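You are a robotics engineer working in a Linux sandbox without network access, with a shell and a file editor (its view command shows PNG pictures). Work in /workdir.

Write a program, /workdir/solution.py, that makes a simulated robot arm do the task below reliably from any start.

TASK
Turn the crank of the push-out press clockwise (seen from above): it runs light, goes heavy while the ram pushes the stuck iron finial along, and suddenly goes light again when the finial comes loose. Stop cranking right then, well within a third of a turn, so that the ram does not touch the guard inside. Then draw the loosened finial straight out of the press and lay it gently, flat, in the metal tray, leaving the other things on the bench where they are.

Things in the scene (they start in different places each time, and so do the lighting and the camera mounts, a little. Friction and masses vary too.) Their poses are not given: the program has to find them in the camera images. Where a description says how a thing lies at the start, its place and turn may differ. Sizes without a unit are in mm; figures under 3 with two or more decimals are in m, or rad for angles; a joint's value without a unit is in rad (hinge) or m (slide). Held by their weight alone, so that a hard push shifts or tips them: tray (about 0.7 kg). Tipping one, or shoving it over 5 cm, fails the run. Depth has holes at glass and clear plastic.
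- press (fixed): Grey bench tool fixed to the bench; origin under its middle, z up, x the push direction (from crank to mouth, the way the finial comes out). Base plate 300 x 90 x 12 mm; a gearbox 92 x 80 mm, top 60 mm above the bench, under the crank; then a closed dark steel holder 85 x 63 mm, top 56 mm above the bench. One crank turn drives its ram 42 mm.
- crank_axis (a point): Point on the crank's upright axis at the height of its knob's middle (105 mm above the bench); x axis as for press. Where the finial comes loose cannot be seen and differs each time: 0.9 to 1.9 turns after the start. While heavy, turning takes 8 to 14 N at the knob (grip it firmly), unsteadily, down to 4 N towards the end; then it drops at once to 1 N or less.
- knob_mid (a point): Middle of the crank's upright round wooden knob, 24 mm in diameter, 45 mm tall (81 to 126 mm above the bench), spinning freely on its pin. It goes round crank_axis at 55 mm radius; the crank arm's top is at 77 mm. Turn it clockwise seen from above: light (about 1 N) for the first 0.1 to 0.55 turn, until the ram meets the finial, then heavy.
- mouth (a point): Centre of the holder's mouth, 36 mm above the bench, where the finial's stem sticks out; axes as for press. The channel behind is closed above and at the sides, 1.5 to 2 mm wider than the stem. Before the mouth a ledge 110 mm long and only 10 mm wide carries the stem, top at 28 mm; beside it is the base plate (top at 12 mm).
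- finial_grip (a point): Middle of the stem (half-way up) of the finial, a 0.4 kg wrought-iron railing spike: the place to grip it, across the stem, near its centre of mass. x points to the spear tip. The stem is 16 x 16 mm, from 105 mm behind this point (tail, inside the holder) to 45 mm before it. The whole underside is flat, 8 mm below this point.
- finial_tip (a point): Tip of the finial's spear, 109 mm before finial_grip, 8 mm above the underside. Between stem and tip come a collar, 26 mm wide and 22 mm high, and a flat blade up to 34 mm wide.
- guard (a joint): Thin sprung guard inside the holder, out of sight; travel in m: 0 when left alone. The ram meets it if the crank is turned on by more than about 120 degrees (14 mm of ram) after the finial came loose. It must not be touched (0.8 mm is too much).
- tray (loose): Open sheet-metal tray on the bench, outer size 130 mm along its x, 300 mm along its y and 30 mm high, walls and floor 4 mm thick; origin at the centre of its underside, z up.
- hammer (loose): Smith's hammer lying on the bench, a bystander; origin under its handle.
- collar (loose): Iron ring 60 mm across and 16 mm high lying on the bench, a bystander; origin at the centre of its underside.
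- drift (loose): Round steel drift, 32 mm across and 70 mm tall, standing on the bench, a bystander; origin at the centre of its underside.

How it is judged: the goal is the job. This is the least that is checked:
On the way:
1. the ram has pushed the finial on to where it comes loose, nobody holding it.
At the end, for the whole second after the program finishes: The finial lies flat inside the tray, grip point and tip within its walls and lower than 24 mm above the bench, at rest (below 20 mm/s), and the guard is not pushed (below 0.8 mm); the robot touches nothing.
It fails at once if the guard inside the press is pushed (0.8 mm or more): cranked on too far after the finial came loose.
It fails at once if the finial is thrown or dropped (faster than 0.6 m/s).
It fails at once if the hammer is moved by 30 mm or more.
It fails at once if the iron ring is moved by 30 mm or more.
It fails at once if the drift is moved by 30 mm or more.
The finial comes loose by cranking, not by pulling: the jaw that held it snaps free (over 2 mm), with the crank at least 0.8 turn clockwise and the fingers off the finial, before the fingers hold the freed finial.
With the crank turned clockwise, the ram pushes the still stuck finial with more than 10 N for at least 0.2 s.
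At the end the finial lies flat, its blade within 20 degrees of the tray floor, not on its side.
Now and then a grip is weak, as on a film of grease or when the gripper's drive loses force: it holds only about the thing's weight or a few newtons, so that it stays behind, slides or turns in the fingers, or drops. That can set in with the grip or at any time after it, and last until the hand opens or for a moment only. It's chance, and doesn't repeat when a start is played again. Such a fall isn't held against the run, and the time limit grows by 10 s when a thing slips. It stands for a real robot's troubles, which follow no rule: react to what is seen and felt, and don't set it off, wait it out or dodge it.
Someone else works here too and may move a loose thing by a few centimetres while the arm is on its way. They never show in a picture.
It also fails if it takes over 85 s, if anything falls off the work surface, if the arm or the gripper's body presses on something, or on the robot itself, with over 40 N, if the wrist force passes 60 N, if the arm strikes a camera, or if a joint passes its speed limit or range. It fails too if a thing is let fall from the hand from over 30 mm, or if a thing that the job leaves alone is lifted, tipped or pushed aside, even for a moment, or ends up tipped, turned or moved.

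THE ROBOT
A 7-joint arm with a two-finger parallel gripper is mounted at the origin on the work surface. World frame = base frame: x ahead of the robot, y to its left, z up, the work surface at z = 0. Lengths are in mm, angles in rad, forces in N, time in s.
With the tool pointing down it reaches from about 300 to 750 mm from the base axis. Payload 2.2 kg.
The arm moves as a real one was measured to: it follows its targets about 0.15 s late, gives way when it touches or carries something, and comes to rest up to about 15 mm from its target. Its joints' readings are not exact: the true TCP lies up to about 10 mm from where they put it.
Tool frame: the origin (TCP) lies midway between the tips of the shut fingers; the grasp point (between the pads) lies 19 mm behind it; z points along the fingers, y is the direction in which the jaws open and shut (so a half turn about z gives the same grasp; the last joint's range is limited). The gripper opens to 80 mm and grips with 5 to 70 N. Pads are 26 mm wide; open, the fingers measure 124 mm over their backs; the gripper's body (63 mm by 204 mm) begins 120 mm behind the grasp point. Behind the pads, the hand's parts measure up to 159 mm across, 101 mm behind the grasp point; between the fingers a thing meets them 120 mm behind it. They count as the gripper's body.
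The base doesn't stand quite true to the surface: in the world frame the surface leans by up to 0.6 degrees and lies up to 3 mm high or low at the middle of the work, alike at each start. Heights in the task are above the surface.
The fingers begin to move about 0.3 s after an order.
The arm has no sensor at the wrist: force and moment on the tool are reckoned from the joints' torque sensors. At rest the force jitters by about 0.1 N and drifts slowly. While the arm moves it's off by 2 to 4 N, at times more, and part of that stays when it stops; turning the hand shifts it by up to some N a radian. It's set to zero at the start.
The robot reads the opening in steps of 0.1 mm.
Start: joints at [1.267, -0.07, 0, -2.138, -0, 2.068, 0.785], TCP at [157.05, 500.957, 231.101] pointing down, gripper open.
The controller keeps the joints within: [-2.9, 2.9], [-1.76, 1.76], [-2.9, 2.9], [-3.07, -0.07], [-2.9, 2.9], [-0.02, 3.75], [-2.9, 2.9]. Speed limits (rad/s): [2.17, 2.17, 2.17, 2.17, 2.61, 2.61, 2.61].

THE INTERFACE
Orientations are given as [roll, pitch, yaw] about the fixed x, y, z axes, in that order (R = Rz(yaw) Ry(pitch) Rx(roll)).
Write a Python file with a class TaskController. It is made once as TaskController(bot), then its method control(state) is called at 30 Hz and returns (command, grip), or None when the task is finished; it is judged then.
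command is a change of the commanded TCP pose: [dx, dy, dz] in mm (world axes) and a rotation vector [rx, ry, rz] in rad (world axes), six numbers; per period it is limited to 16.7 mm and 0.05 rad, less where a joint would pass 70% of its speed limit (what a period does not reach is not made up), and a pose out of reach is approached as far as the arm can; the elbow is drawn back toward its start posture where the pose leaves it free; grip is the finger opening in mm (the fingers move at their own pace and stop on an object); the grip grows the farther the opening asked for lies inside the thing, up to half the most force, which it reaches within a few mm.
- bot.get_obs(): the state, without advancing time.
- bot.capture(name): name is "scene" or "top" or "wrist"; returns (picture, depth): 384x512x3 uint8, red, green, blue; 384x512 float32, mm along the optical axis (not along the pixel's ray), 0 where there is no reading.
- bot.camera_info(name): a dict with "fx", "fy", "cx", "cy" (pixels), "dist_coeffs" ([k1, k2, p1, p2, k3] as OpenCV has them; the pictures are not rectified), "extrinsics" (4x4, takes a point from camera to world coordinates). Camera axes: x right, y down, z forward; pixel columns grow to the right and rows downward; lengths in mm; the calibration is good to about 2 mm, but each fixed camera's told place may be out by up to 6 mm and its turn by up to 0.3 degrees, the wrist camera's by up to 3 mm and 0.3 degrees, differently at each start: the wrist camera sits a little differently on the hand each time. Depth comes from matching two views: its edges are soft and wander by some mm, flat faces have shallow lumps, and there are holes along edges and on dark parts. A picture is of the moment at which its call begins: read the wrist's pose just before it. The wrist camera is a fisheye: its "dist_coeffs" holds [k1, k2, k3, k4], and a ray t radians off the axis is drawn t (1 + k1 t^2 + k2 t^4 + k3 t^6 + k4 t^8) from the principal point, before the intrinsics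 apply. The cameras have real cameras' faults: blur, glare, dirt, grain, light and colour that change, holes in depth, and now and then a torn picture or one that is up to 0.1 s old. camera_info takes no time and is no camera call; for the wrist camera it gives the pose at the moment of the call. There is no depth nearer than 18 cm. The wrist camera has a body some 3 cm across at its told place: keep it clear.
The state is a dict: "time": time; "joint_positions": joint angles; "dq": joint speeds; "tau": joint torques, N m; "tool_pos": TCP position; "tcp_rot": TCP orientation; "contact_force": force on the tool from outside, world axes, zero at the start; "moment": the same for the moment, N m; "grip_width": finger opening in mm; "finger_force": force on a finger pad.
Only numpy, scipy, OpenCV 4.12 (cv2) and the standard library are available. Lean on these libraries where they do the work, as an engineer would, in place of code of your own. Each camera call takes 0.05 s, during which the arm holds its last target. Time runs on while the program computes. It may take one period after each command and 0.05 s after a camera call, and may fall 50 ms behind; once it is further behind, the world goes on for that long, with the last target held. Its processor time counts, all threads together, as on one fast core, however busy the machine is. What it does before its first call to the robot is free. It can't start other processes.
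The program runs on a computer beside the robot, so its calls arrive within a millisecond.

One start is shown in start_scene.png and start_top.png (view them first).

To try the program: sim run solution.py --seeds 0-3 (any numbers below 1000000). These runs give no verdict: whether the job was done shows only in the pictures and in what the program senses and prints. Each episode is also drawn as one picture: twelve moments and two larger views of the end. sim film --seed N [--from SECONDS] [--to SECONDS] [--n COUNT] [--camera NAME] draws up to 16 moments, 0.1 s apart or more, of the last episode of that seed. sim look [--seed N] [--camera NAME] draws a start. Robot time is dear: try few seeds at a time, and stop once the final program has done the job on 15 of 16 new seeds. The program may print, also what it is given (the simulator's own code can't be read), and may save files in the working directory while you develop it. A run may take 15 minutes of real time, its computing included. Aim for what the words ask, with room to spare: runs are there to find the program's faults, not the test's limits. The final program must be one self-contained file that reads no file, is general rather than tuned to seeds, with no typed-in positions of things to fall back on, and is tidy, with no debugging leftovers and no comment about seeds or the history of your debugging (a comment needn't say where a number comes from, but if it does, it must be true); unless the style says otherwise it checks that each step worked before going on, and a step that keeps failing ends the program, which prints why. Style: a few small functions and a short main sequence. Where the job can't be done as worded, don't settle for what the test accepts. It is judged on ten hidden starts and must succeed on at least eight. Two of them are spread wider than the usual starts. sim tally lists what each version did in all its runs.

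View /workdir/start_scene.png

View /workdir/start_top.png

```bash
cd /workdir; ls -la; sim --help; sim run --help; sim film --help; sim look --help; nproc; python3 -c "import matplotlib; print(matplotlib.__version__)"
```

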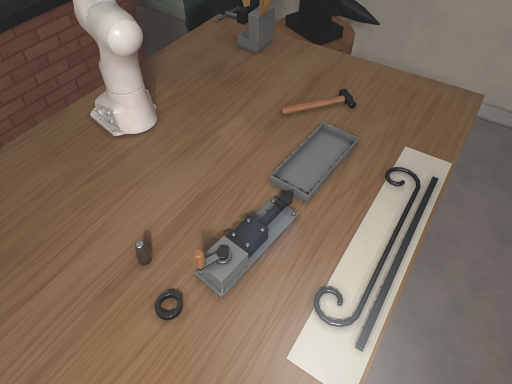

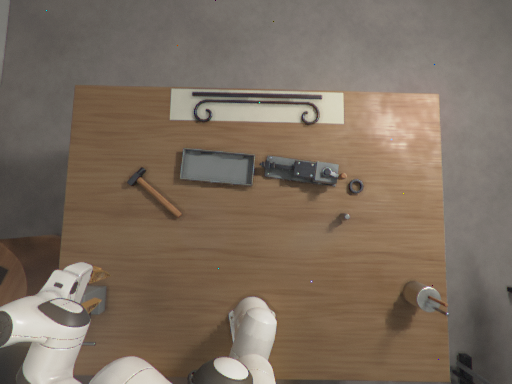

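```text
total 480
drwxr-xr-x  3 agent agent   4096 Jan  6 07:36 .
drwxr-xr-x 23 root  root    4096 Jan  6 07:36 ..
drwxr-xr-x  2 agent agent   4096 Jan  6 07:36 pics
-rw-r--r--  1 agent agent 227142 Jan  1  1970 start_scene.png
-rw-r--r--  1 agent agent 248026 Jan  1  1970 start_top.png
usage: sim [-h] {run,look,film,tally} ...

positional arguments:
  {run,look,film,tally}

options:
  -h, --help            show this help message and exit
usage: sim run [-h] [--seeds SEEDS] [--film] program

positional arguments:
  program

options:
  -h, --help     show this help message and exit
  --seeds SEEDS
  --film
usage: sim film [-h] [--seed SEED] [--from START] [--to STOP] [--n N]
                [--camera CAMERA]

options:
  -h, --help       show this help message and exit
  --seed SEED
  --from START
  --to STOP
  --n N
  --camera CAMERA
usage: sim look [-h] [--seed SEED] [--camera CAMERA]

options:
  -h, --help       show this help message and exit
  --seed SEED
  --camera CAMERA
4
Traceback (most recent call last):
  File "<string>", line 1, in <module>
    import matplotlib; print(matplotlib.__version__)
    ^^^^^^^^^^^^^^^^^
ModuleNotFoundError: No module named 'matplotlib'
```

```bash
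cd /workdir; for s in 1 2 3 4 5 6; do sim look --seed $s; done; sim look --seed 1 --camera wrist; ls pics; sim tally
```

```text
picture: /workdir/pics/look_1.png
picture: /workdir/pics/look_2.png
picture: /workdir/pics/look_3.png
picture: /workdir/pics/look_4.png
picture: /workdir/pics/look_5.png
picture: /workdir/pics/look_6.png
picture: /workdir/pics/look_7.png
look_1.png
look_2.png
look_3.png
look_4.png
look_5.png
look_6.png
look_7.png
no runs yet
```

```bash
cd /workdir; python3 -c "
import cv2,numpy as np
ims=[cv2.imread(f'pics/look_{i}.png') for i in range(1,8)]
print([i.shape for i in ims])
"
```

View /workdir/pics/look_1.png

View /workdir/pics/look_7.png

```text
[(384, 512, 3), (384, 512, 3), (384, 512, 3), (384, 512, 3), (384, 512, 3), (384, 512, 3), (384, 512, 3)]
```

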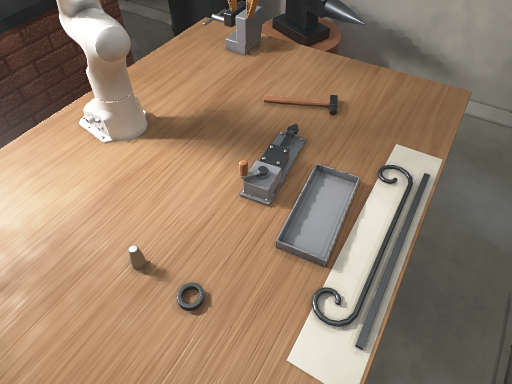

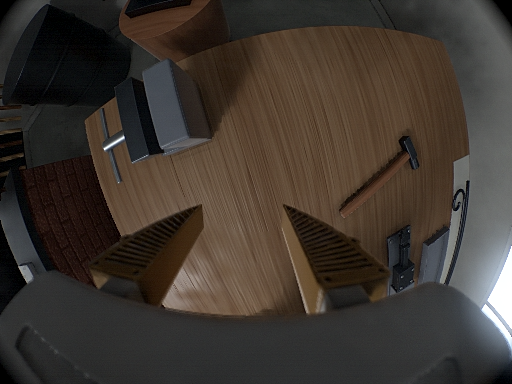

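```bash
cd /workdir; for s in 7 8 9 10 11 12; do sim look --seed $s >/dev/null; done; python3 -c "
import cv2,numpy as np
ims=[cv2.imread(f'pics/look_{i}.png') for i in [1,2,3,4,5,6,8,9,10,11,12,13]]
cv2.imwrite('m.png',np.vstack([np.hstack(ims[i*4:i*4+4]) for i in range(3)]))
"
```

View /workdir/m.png

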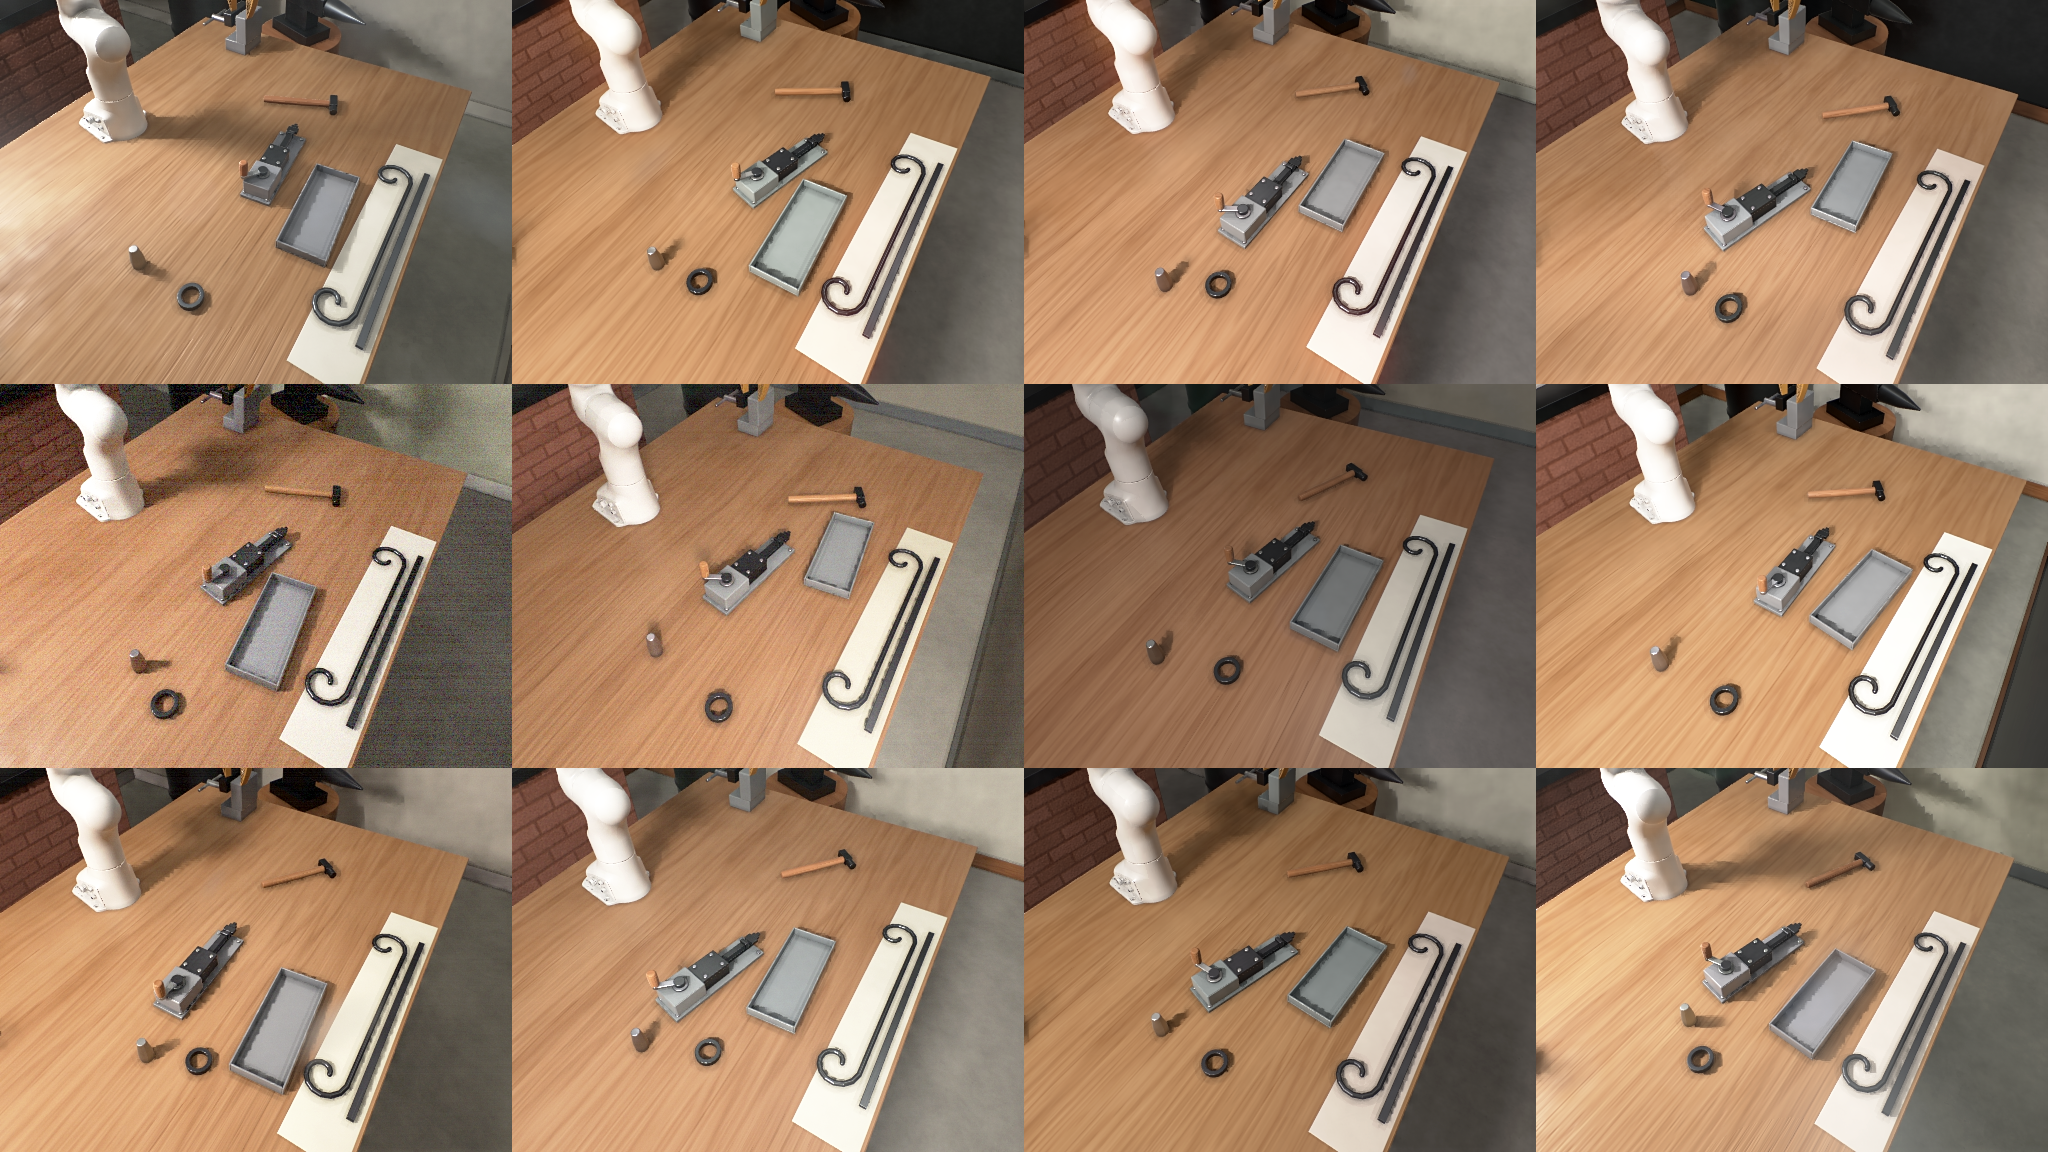

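```bash
cd /workdir; mkdir -p data; cat > rec.py <<'E'
import numpy as np, pickle, time, os
from scipy.spatial.transform import Rotation as Rot
class TaskController:
    def __init__(s,bot):
        s.bot=bot; s.g=s.main(); s.d={'log':[]}
    def control(s,st):
        s.st=st; s.d['log'].append(st)
        return next(s.g,None)
    def snap(s,tag,names):
        for n in names:
            o=s.bot.get_obs(); i=s.bot.camera_info(n); im,dp=s.bot.capture(n)
            s.d[tag+n]=(im,dp,i,o)
    def main(s):
        s.snap('a',['scene','top','wrist']); s.snap('b',['scene','top'])
        print(s.st); print(s.d['awrist'][2]); print(s.d['atop'][2]); print(s.d['ascene'][2])
        p=np.array(s.st['tool_pos'],float)
        tgt=np.array([470,0,230.]); N=75
        for k in range(N):
            w=(np.cos(np.pi*k/N)-np.cos(np.pi*(k+1)/N))/2
            yield list((tgt-p)*w)+[0,0,-w*1.267],80
        for k in range(25): yield [0]*6,80
        s.snap('c',['wrist','scene','top']); print(s.st)
        n=len(os.listdir('data'))
        pickle.dump(s.d,open(f'data/r{n}.pkl','wb'))
E
sim run rec.py --seeds 1-2; ls data pics
```

```text
seed 1: ran (5.03 s)
  peaks (forces smoothed over 0.04 s; joint_speed as a share of its limit): {'wrist_N': 1.1, 'joint_speed': 0.28}
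  printed:
    {'time': 0.0, 'joint_positions': array([ 1.26700280e+00, -6.69117969e-02,  1.76073887e-05, -2.13778394e+00,
            4.37402279e-06,  2.06801758e+00,  7.84993169e-01]), 'dq': array([-1.29644564e-03, -9.46891304e-05,  1.17373048e-03,  7.35999921e-04,
            4.90417954e-04,  1.13076289e-03,  7.49796554e-04]), 'tau': array([-1.78563561e-01, -2.86576149e+01, -1.48257233e-01,  2.31398103e+01,
            6.08448217e-01,  2.48342141e+00, -1.67219703e-02]), 'tool_pos': array([156.9894415 , 500.80128485, 229.53164853]), 'tcp_rot': array([-3.14158997e+00,  2.85457227e-03,  1.26702511e+00]), 'contact_force': array([0., 0., 0.]), 'moment': array([ 0.00218109, -0.00499024,  0.00147641]), 'finger_force': 0.0, 'grip_width': 80.514}
    {'fx': 198.38400000000001, 'fy': 198.4864, 'cx': 254.6552, 'cy': 191.4264, 'dist_coeffs': array([-0.02317,  0.00144, -0.00121, -0.00016]), 'extrinsics': array([[ 9.54452587e-01, -2.90105218e-01, -6.97081153e-02,
             1.87819821e+02],
           [-2.98362163e-01, -9.28449509e-01, -2.21272523e-01,
             5.62462093e+02],
           [-5.28151764e-04,  2.31992396e-01, -9.72717456e-01,
             4.15047030e+02],
           [ 0.00000000e+00,  0.00000000e+00,  0.00000000e+00,
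             1.00000000e+00]])}
    {'fx': 293.08000000000004, 'fy': 293.168, 'cx': 257.48400000000004, 'cy': 186.324, 'dist_coeffs': array([-0.0326 ,  0.03686, -0.00016, -0.00024, -0.01284]), 'extrinsics': array([[-2.00112452e-02, -9.89885795e-01,  1.40448082e-01,
             3.69558671e+02],
           [-9.99753501e-01,  2.11631386e-02,  6.71264364e-03,
            -3.09032555e+01],
           [-9.61707282e-03, -1.40279133e-01, -9.90065289e-01,
             1.24146671e+03],
           [ 0.00000000e+00,  0.00000000e+00,  0.00000000e+00,
             1.00000000e+00]])}
    {'fx': 382.64000000000004, 'fy': 382.64000000000004, 'cx': 258.7, 'cy': 170.06, 'dist_coeffs': array([ 0.16, -0.22,  0.  ,  0.  ,  0.  ]), 'extrinsics': array([[ 8.61804213e-01,  3.66117188e-01, -3.51072218e-01,
             8.90138929e+02],
           [ 5.07187326e-01, -6.11893947e-01,  6.06915821e-01,
            -6.45911155e+02],
           [ 7.38334868e-03, -7.01101992e-01, -7.13022779e-01,
             8.21401997e+02],
           [ 0.00000000e+00,  0.00000000e+00,  0.00000000e+00,
             1.00000000e+00]])}
    {'time': 3.5833, 'joint_positions': array([ 0.336415  , -0.25602496, -0.31613787, -2.32594733, -0.10499521,
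            2.07252228,  0.85917961]), 'dq': array([-0.11676897,  0.01184458,  0.11467835,  0.00061628,  0.02956104,
            0.00056922,  0.00036859]), 'tau': array([ -2.01631266, -20.32707383,   1.59990113,  25.1116813 ,
             1.48064336,   3.53142948,  -0.11263211]), 'tool_pos': array([464.92797143,  -2.28582996, 230.00968525]), 'tcp_rot': array([3.12822515, 0.00691156, 0.00697085]), 'contact_force': array([-3.81295087,  1.76310827, -0.15925683]), 'moment': array([0.11757178, 0.11806173, 0.05787742]), 'finger_force': 0.0, 'grip_width': 80.00999999999999}
seed 2: ran (5.03 s)
  peaks (forces smoothed over 0.04 s; joint_speed as a share of its limit): {'wrist_N': 1.1, 'joint_speed': 0.28}
  printed:
    {'time': 0.0, 'joint_positions': array([ 1.26702478e+00, -6.69112380e-02,  2.81099423e-05, -2.13776921e+00,
           -1.33922166e-05,  2.06803068e+00,  7.85004052e-01]), 'dq': array([ 0.00069415,  0.00044299,  0.00052633, -0.00141225,  0.00032406,
            0.00044316,  0.00033323]), 'tau': array([ -0.18776511, -28.71302308,  -0.23847752,  23.06729411,
             0.57121347,   2.4643339 ,  -0.08107112]), 'tool_pos': array([156.98027385, 500.81493915, 229.53932672]), 'tcp_rot': array([3.14157901e+00, 2.82729890e-03, 1.26705515e+00]), 'contact_force': array([0., 0., 0.]), 'moment': array([ 0.0005493 ,  0.00286574, -0.00156079]), 'finger_force': 0.0, 'grip_width': 80.514}
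    {'fx': 198.38400000000001, 'fy': 198.4864, 'cx': 254.6552, 'cy': 191.4264, 'dist_coeffs': array([-0.02317,  0.00144, -0.00121, -0.00016]), 'extrinsics': array([[ 9.54452587e-01, -2.90105218e-01, -6.97081153e-02,
             1.87821129e+02],
           [-2.98362163e-01, -9.28449509e-01, -2.21272523e-01,
             5.62462950e+02],
           [-5.28151764e-04,  2.31992396e-01, -9.72717456e-01,
             4.15046299e+02],
           [ 0.00000000e+00,  0.00000000e+00,  0.00000000e+00,
             1.00000000e+00]])}
    {'fx': 293.08000000000004, 'fy': 293.168, 'cx': 257.48400000000004, 'cy': 186.324, 'dist_coeffs': array([-0.0326 ,  0.03686, -0.00016, -0.00024, -0.01284]), 'extrinsics': array([[ 1.45623854e-02, -9.90611768e-01,  1.35927413e-01,
             3.81004389e+02],
           [-9.99677961e-01, -1.72495878e-02, -1.86124994e-02,
            -1.39801936e+01],
           [ 2.07824528e-02, -1.35612597e-01, -9.90543948e-01,
             1.24684340e+03],
           [ 0.00000000e+00,  0.00000000e+00,  0.00000000e+00,
             1.00000000e+00]])}
    {'fx': 382.64000000000004, 'fy': 382.64000000000004, 'cx': 258.7, 'cy': 170.06, 'dist_coeffs': array([ 0.16, -0.22,  0.  ,  0.  ,  0.  ]), 'extrinsics': array([[ 8.54139230e-01,  3.77714919e-01, -3.57459950e-01,
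             9.06727765e+02],
           [ 5.19807751e-01, -6.40823957e-01,  5.64928808e-01,
            -6.18486525e+02],
           [-1.56868605e-02, -6.68338310e-01, -7.43692023e-01,
             8.45661201e+02],
           [ 0.00000000e+00,  0.00000000e+00,  0.00000000e+00,
             1.00000000e+00]])}
    {'time': 3.5833, 'joint_positions': array([ 0.33638666, -0.25601443, -0.31617272, -2.32593065, -0.10500301,
            2.07253381,  0.85911929]), 'dq': array([-0.11808508,  0.01088768,  0.11285042,  0.00049293,  0.02825   ,
           -0.00019701, -0.00105257]), 'tau': array([ -0.21154262, -20.29487326,   3.44753106,  23.89864254,
             1.66875265,   3.05201071,  -0.12787152]), 'tool_pos': array([464.93739732,  -2.31606728, 230.01236736]), 'tcp_rot': array([3.12822495, 0.00689662, 0.00697175]), 'contact_force': array([-0.219292  , -2.09491777,  0.26158087]), 'moment': array([ 0.12152136, -0.00097417,  0.0012263 ]), 'finger_force': 0.0, 'grip_width': 80.00999999999999}
seed 1 drawn, picture: /workdir/pics/film_2_1.png
seed 2 drawn, picture: /workdir/pics/film_2_2.png
2 run
data:
r0.pkl
r1.pkl

pics:
film_2_1.png
film_2_2.png
look_1.png
look_10.png
look_11.png
look_12.png
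look_13.png
look_2.png
look_3.png
look_4.png
look_5.png
look_6.png
look_7.png
look_8.png
look_9.png
```

```bash
cd /workdir; cat > v.py <<'E'
import pickle,numpy as np,cv2
def rays(info,fish):
    u,v=np.meshgrid(np.arange(512.),np.arange(384.))
    p=np.stack([u,v],-1).reshape(-1,1,2)
    K=np.array([[info['fx'],0,info['cx']],[0,info['fy'],info['cy']],[0,0,1]])
    D=np.array(info['dist_coeffs'],float)
    q=cv2.fisheye.undistortPoints(p,K,D) if fish else cv2.undistortPoints(p,K,D)
    return np.concatenate([q.reshape(384,512,2),np.ones((384,512,1))],-1)
def cloud(t,fish):
    im,dp,i,o=t; E=i['extrinsics']
    return (rays(i,fish)*dp[...,None])@E[:3,:3].T+E[:3,3]
def col(z,m,lo=-15,hi=110):
    c=cv2.applyColorMap(np.clip((z-lo)/(hi-lo)*255,0,255).astype(np.uint8),cv2.COLORMAP_TURBO); c[~m]=0; return c
if __name__=='__main__':
    d=pickle.load(open('data/r0.pkl','rb'))
    rows=[]
    for k in ['ascene','atop','cwrist']:
        P=cloud(d[k],'wrist' in k)
        rows.append(np.vstack([d[k][0][...,::-1],col(P[...,2],d[k][1]>0)]))
    cv2.imwrite('m.png',cv2.resize(np.hstack(rows),None,fx=1.3,fy=1.3))
    for s in d['log'][::4]: print(round(s['time'],2),s['tool_pos'].round(1),s['tcp_rot'].round(3),s['contact_force'].round(1),s['joint_positions'].round(2))
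E
python3 v.py
```

View /workdir/m.png

```text
0.0 [157.  500.8 229.5] [3.142e+00 3.000e-03 1.267e+00] [0. 0. 0.] [ 1.27 -0.07  0.   -2.14 -0.    2.07  0.79]
0.38 [157.  500.8 229.5] [-3.142e+00  3.000e-03  1.267e+00] [-0.1 -0.2  0. ] [ 1.27 -0.07  0.   -2.14  0.    2.07  0.79]
0.52 [157.5 500.4 229.3] [-3.142e+00  3.000e-03  1.266e+00] [-0.9  0.1  0.3] [ 1.27 -0.07 -0.   -2.14 -0.    2.07  0.79]
0.65 [163.8 494.7 227. ] [-3.141  0.009  1.251] [-0.   1.7 -0.3] [ 1.26 -0.07 -0.01 -2.15  0.    2.07  0.79]
0.78 [176.8 480.  225.3] [-3.139  0.015  1.217] [-1.2 -0.1 -0.4] [ 1.24 -0.09 -0.03 -2.18 -0.    2.07  0.78]
0.92 [192.6 457.7 225.8] [-3.136  0.018  1.167] [-0.7  0.2 -0.5] [ 1.22 -0.13 -0.05 -2.22 -0.    2.07  0.79]
1.05 [211.2 428.8 226.9] [-3.135  0.02   1.1  ] [-0.  -0.2  0.6] [ 1.18 -0.19 -0.07 -2.28 -0.01  2.07  0.8 ]
1.18 [232.8 394.6 227.4] [-3.136  0.02   1.02 ] [-1.4 -0.2  0.2] [ 1.14 -0.25 -0.1  -2.34 -0.02  2.07  0.82]
1.32 [257.1 356.6 227.6] [-3.137  0.018  0.928] [-1.1 -0.5  0.1] [ 1.08 -0.31 -0.13 -2.4  -0.04  2.07  0.83]
1.45 [282.8 315.9 227.7] [-3.137  0.014  0.829] [-0.3 -0.8 -0.2] [ 1.02 -0.37 -0.17 -2.45 -0.06  2.07  0.85]
1.58 [309.  273.5 228. ] [-3.136  0.008  0.726] [-1.1 -0.8  0.3] [ 0.95 -0.41 -0.21 -2.48 -0.09  2.07  0.86]
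1.72 [334.8 230.4 228.6] [-3.134e+00  2.000e-03  6.200e-01] [-1. -0. -1.] [ 0.87 -0.44 -0.25 -2.5  -0.11  2.07  0.86]
1.85 [359.2 187.8 229.1] [-3.133e+00 -2.000e-03  5.160e-01] [-0.  -0.5 -0.1] [ 0.79 -0.46 -0.29 -2.51 -0.13  2.07  0.86]
1.98 [378.5 146.3 227.9] [-3.131e+00 -1.000e-03  4.140e-01] [ 0.2 -0.9 -0.8] [ 0.71 -0.46 -0.32 -2.51 -0.15  2.07  0.86]
2.12 [396.2 109.3 229.8] [-3.126 -0.004  0.32 ] [-1.8 -1.1 -0.3] [ 0.64 -0.45 -0.36 -2.49 -0.16  2.07  0.86]
2.25 [413.9  76.8 232. ] [-3.125 -0.006  0.234] [-2.8 -0.2  0.5] [ 0.58 -0.43 -0.38 -2.46 -0.16  2.07  0.86]
2.38 [430.3  48.1 232.2] [-3.133 -0.004  0.162] [-0.7 -1.7  0.3] [ 0.54 -0.38 -0.4  -2.43 -0.16  2.07  0.86]
2.52 [444.8  24.3 231.3] [ 3.138e+00 -1.000e-03  1.070e-01] [-0.8 -0.6 -1.6] [ 0.49 -0.34 -0.41 -2.39 -0.16  2.07  0.86]
2.65 [455.4   8.  230.3] [3.131e+00 3.000e-03 6.400e-02] [-0.5 -1.6  0. ] [ 0.46 -0.3  -0.41 -2.36 -0.15  2.07  0.86]
2.78 [462.2  -1.4 229.6] [3.13  0.005 0.034] [ 0.  -1.1  0.3] [ 0.44 -0.28 -0.41 -2.34 -0.14  2.07  0.86]
2.92 [464.9  -3.9 229. ] [3.131 0.007 0.022] [-0.9 -1.  -0.6] [ 0.42 -0.26 -0.4  -2.33 -0.13  2.07  0.86]
3.05 [465.1  -2.3 229.1] [3.131 0.008 0.02 ] [-1.3 -1.4 -0.8] [ 0.41 -0.26 -0.38 -2.33 -0.12  2.07  0.86]
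3.18 [465.2  -1.9 229.8] [3.13  0.006 0.017] [-0.8 -1.6 -0.4] [ 0.39 -0.26 -0.36 -2.33 -0.12  2.07  0.86]
3.32 [465.1  -2.3 230.2] [3.13  0.006 0.013] [-0.7 -1.9 -0.1] [ 0.37 -0.26 -0.35 -2.33 -0.11  2.07  0.86]
3.45 [465.   -2.4 230.1] [3.129 0.006 0.01 ] [-0.4 -1.8 -0.3] [ 0.35 -0.26 -0.33 -2.33 -0.11  2.07  0.86]
3.58 [464.9  -2.3 230. ] [3.128 0.007 0.007] [-0.2 -2.1  0.3] [ 0.34 -0.26 -0.32 -2.33 -0.11  2.07  0.86]
```

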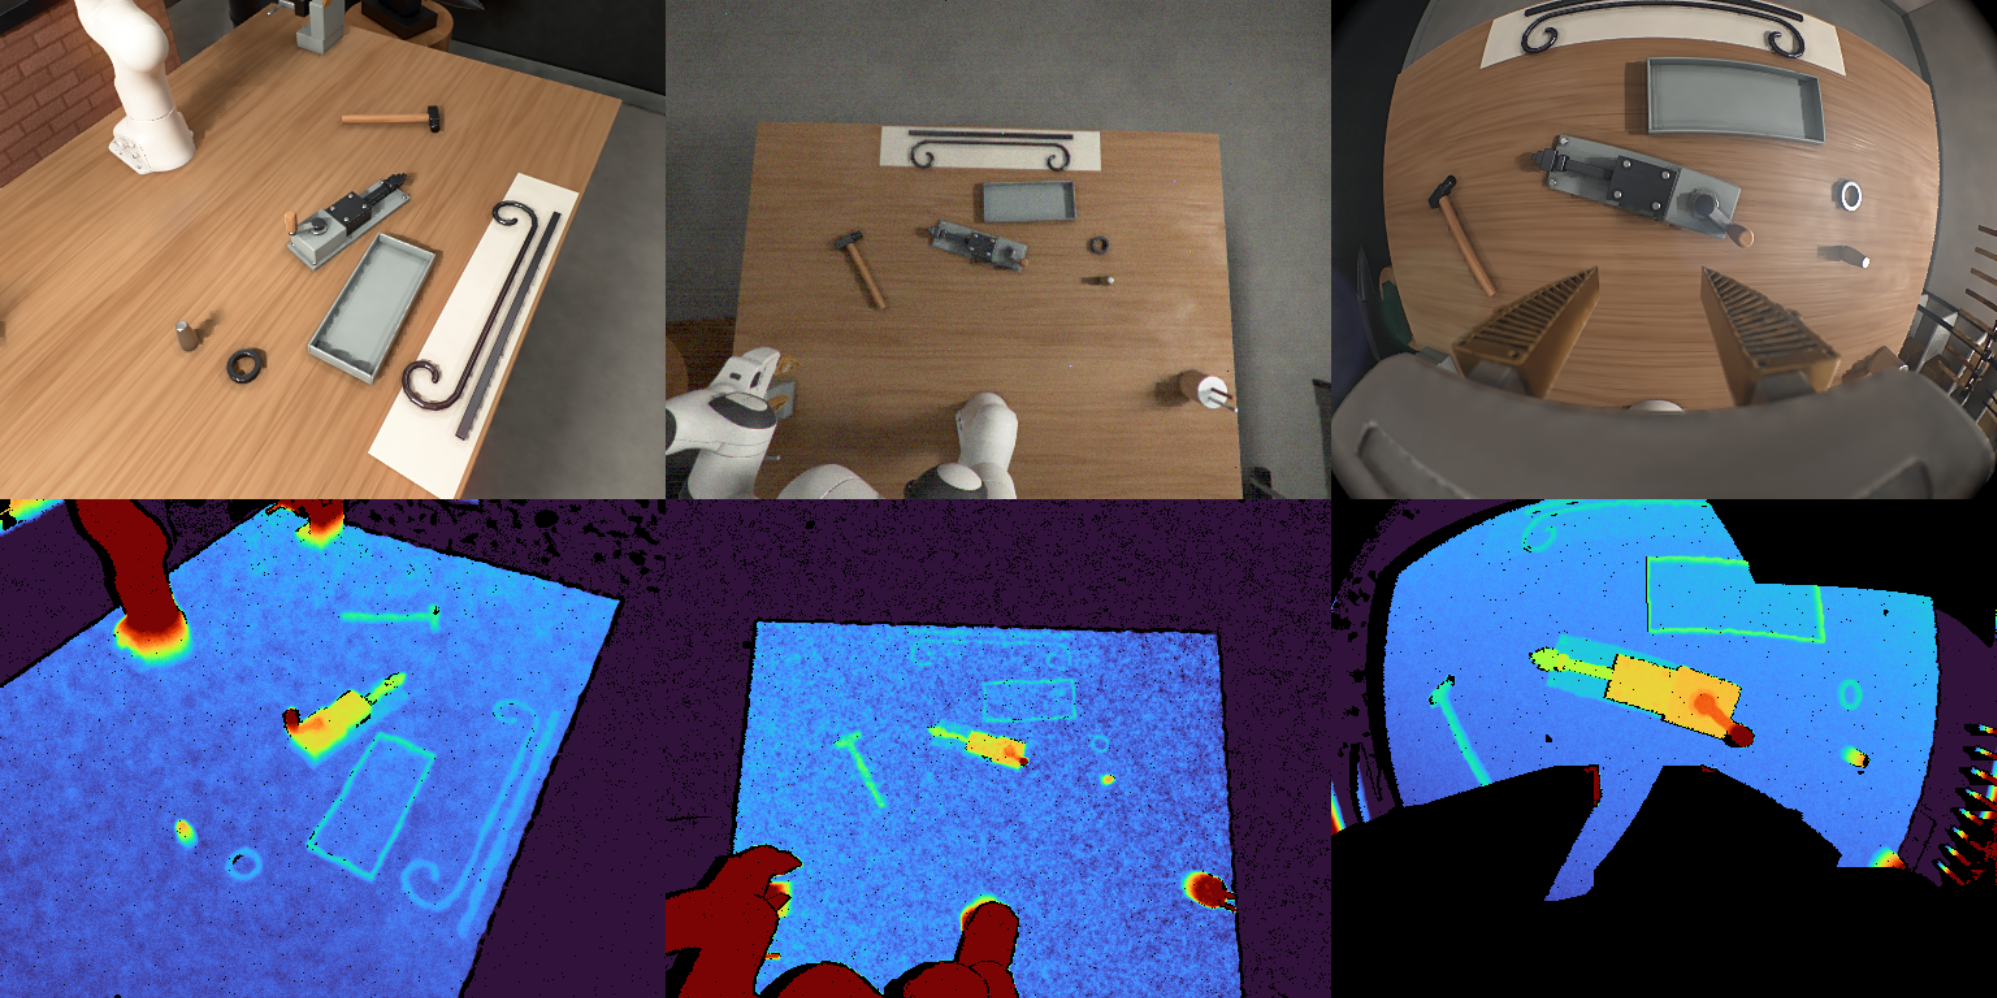

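```bash
cd /workdir; cat > v2.py <<'E'
from v import *
def plane(P,m):
    Q=P[m&(P[...,0]>250)&(P[...,0]<750)&(abs(P[...,1])<400)&(abs(P[...,2])<30)]
    A=np.c_[Q[:,:2]-[500,0],np.ones(len(Q))]; k=np.ones(len(Q),bool)
    for t in (10,6,4,3,3):
        c=np.linalg.lstsq(A[k],Q[k,2],rcond=None)[0]; k=abs(A@c-Q[:,2])<t
    return c,np.std((A@c-Q[:,2])[k])
import os
rows=[]
for f in ['r0','r1']:
  d=pickle.load(open(f'data/{f}.pkl','rb')); r=[]
  for k in ['ascene','atop','cwrist']:
    P=cloud(d[k],'wrist' in k); m=d[k][1]>0
    c,s=plane(P,m); print(k,c,s)
    Q=P[m]; h=Q[:,2]-(np.c_[Q[:,:2]-[500,0],np.ones(len(Q))]@c)
    img=np.zeros((600,750,3),np.uint8); cc=col(h[:,None],np.ones((len(h),1),bool),-5,130)[:,0]
    for j in np.argsort(h):
        u=int((250-Q[j,1])*1.5); v=int((730-Q[j,0])*1.5)
        if 0<=u<750 and 0<=v<600: cv2.circle(img,(u,v),2,cc[j].tolist(),-1)
    r.append(img)
  rows.append(np.hstack(r))
cv2.imwrite('m.png',np.vstack(rows))
d=pickle.load(open('data/r1.pkl','rb'))
cv2.imwrite('m2.png',np.hstack([cv2.resize(d['cwrist'][0][...,::-1],None,fx=2,fy=2,interpolation=cv2.INTER_CUBIC),cv2.resize(col(cloud(d['cwrist'],1)[...,2],d['cwrist'][1]>0),None,fx=2,fy=2)]))
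o=d['cwrist'][3]; from scipy.spatial.transform import Rotation as R
T=np.eye(4); T[:3,:3]=R.from_euler('xyz',o['tcp_rot']).as_matrix(); T[:3,3]=o['tool_pos']
print((np.linalg.inv(T)@d['cwrist'][2]['extrinsics']).round(3))
print(abs(d['ascene'][1]-d['bscene'][1])[200:300,20:100].mean())
E
python3 v2.py
```

View /workdir/m.png

View /workdir/m2.png

```text
ascene [6.14723600e-04 1.15315043e-02 3.27141094e+00] 1.5834920838430635
atop [1.80613384e-03 4.69092032e-03 5.04281244e+00] 1.6807955634641611
cwrist [ 0.02191848 -0.00789687  6.66592765] 1.2783011162202216
ascene [ 1.34413539e-04  9.35537469e-03 -7.57818675e-01] 1.5485752580643022
atop [-2.25749404e-03  1.08789233e-02 -2.36199733e+00] 1.6766131304987917
cwrist [ 1.89564640e-02 -3.21985688e-03  4.64763327e+00] 1.1904431641528233
[[ 1.00000e-03 -9.73000e-01 -2.29000e-01  6.75310e+01]
 [ 1.00000e+00  1.00000e-03 -0.00000e+00  1.09830e+01]
 [ 1.00000e-03 -2.29000e-01  9.73000e-01 -1.85699e+02]
 [ 0.00000e+00  0.00000e+00  0.00000e+00  1.00000e+00]]
10.28518
```

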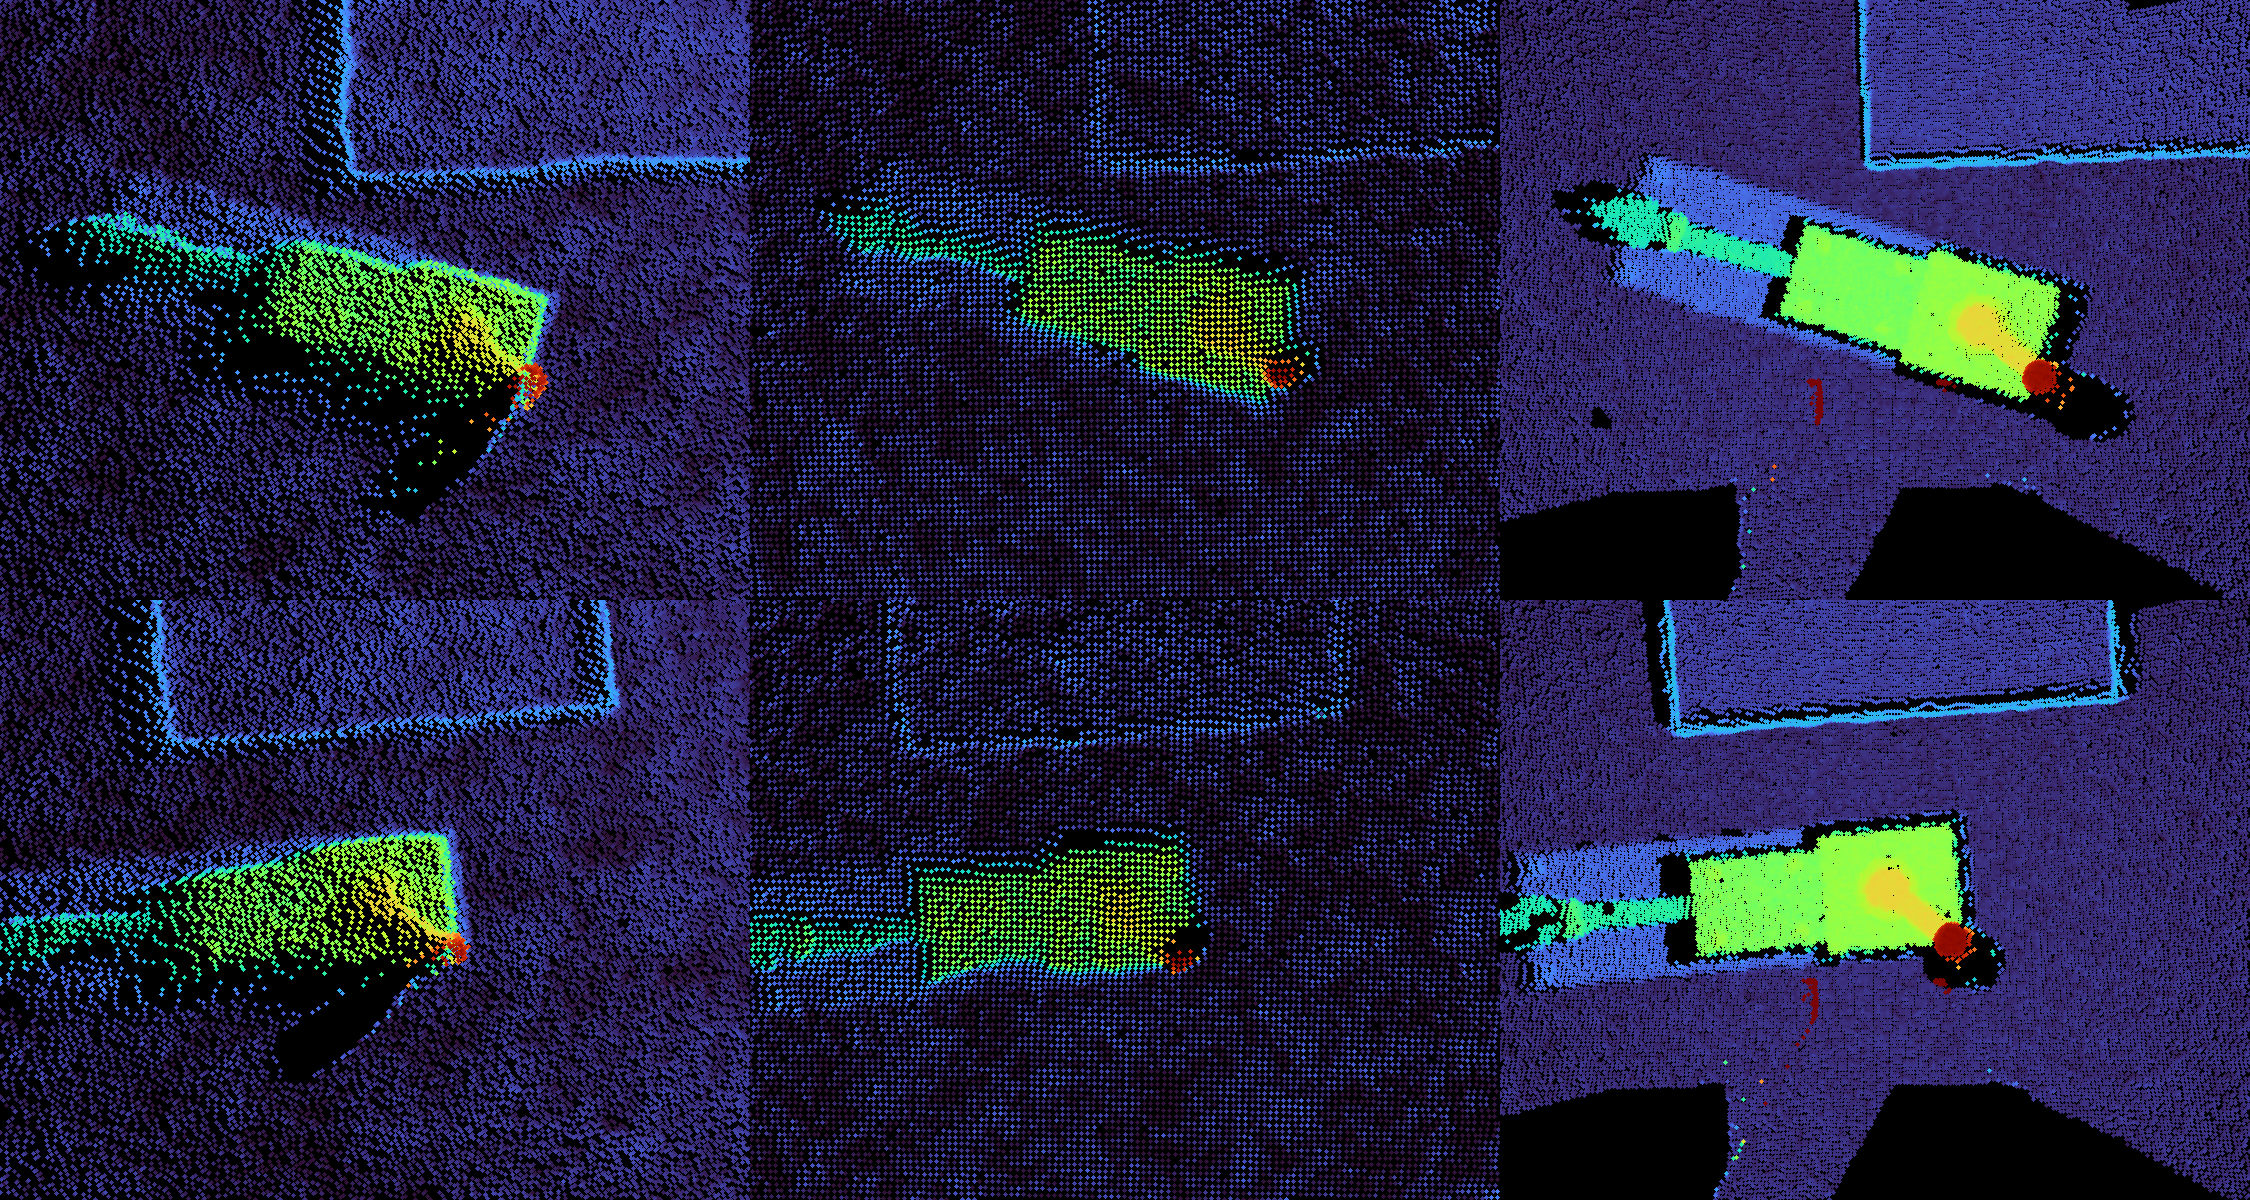

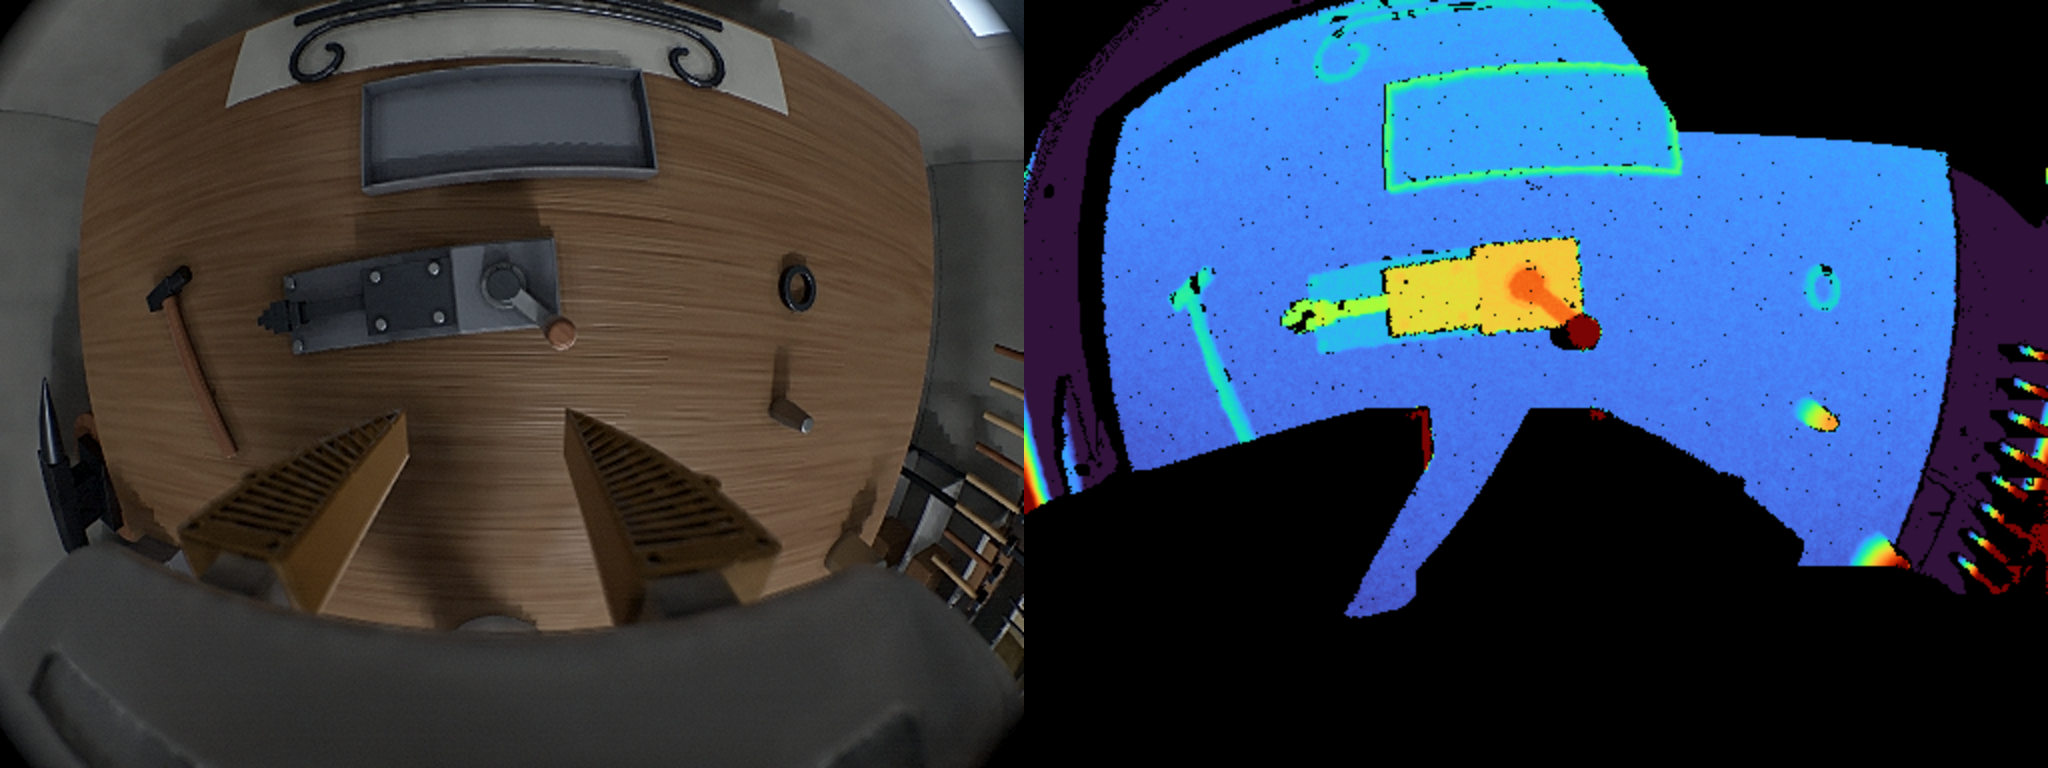

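```bash
cd /workdir; cat > v3.py <<'E'
from v import *
exec(open('v2.py').read().split('import os')[0])
out=[]
for f in ['r0','r1']:
    d=pickle.load(open(f'data/{f}.pkl','rb')); k='cwrist'
    P=cloud(d[k],1); m=d[k][1]>0; c,s=plane(P,m)
    Q=P[m].copy(); Q[:,2]-=(np.c_[Q[:,:2]-[500,0],np.ones(len(Q))]@c)
    Q=Q[(abs(Q[:,0]-480)<130)&(abs(Q[:,1])<330)]
    B=Q[(Q[:,2]>52)&(Q[:,2]<64)&(abs(Q[:,1])<150)]
    best=min(np.radians(np.arange(50,130,.25)),key=lambda a:sum(np.diff(np.percentile(B[:,:2]@v,[1,99]))[0] for v in ([np.cos(a),np.sin(a)],[-np.sin(a),np.cos(a)])))
    a=best; R=np.array([[np.cos(a),np.sin(a)],[-np.sin(a),np.cos(a)]])
    L=Q.copy(); L[:,:2]=Q[:,:2]@R.T; b=B[:,:2]@R.T
    L[:,0]-=np.percentile(b[:,0],99.5)-40; L[:,1]-=np.percentile(b[:,1],[1,99]).mean()
    print(np.degrees(a)); 
    def ext(sel,n): print(n,np.percentile(L[sel],[.5,50,99.5],axis=0).round(1).T.tolist())
    N=(abs(L[:,1])<70)&(abs(L[:,0])<220)
    ext(N&(L[:,2]>52)&(L[:,2]<64),'body'); ext(N&(L[:,2]>58)&(L[:,2]<64)&(abs(L[:,1])>34),'gear'); ext(N&(L[:,2]>120)&(L[:,2]<132)&(L[:,0]<-50),'knob');ext(N&(abs(L[:,2]-12)<3)&(abs(L[:,1])<50),'plate');ext(N&(L[:,2]>72)&(L[:,2]<85),'hub')
    img=np.zeros((500,1600,3),np.uint8); cc=col(L[:,2:],np.ones((len(L),1),bool),-5,90)[:,0]
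    for j in np.argsort(L[:,2]): cv2.circle(img,(int((L[j,0]+180)*4),int(250-L[j,1]*4)),3,cc[j].tolist(),-1)
    for x in range(-150,220,50): cv2.line(img,((x+180)*4,0),((x+180)*4,500),(255,255,255),1)
    cv2.line(img,(0,250),(1600,250),(255,255,255))
    out.append(img)
cv2.imwrite('m.png',np.vstack(out))
E
python3 v3.py
```

View /workdir/m.png

```text
72.75
body [[-132.5, -42.8, 40.0], [-37.7, -1.1, 38.0], [53.0, 57.3, 63.4]]
gear [[-133.0, -88.9, -46.5], [-37.6, 34.3, 38.4], [58.0, 59.3, 61.2]]
knob [[-147.4, -136.9, -128.5], [11.7, 21.2, 31.5], [120.0, 124.3, 127.1]]
plate [[-167.1, 84.7, 152.8], [-44.3, -11.7, 44.6], [9.1, 11.6, 14.7]]
hub [[-134.6, -98.1, -75.4], [-12.7, 6.1, 24.0], [72.2, 76.6, 83.4]]
95.25
body [[-134.4, -47.1, 40.0], [-38.1, -2.0, 38.0], [53.1, 58.2, 63.4]]
gear [[-130.5, -87.4, -46.1], [-37.4, -34.3, 39.0], [58.0, 59.5, 61.8]]
knob [[-137.1, -127.5, -118.0], [28.1, 38.1, 47.8], [120.2, 125.8, 127.7]]
plate [[-142.6, 89.8, 154.6], [-44.9, -12.9, 45.8], [9.1, 11.8, 14.9]]
hub [[-127.9, -97.4, -74.7], [-12.2, 8.3, 34.6], [72.2, 77.2, 81.3]]
```

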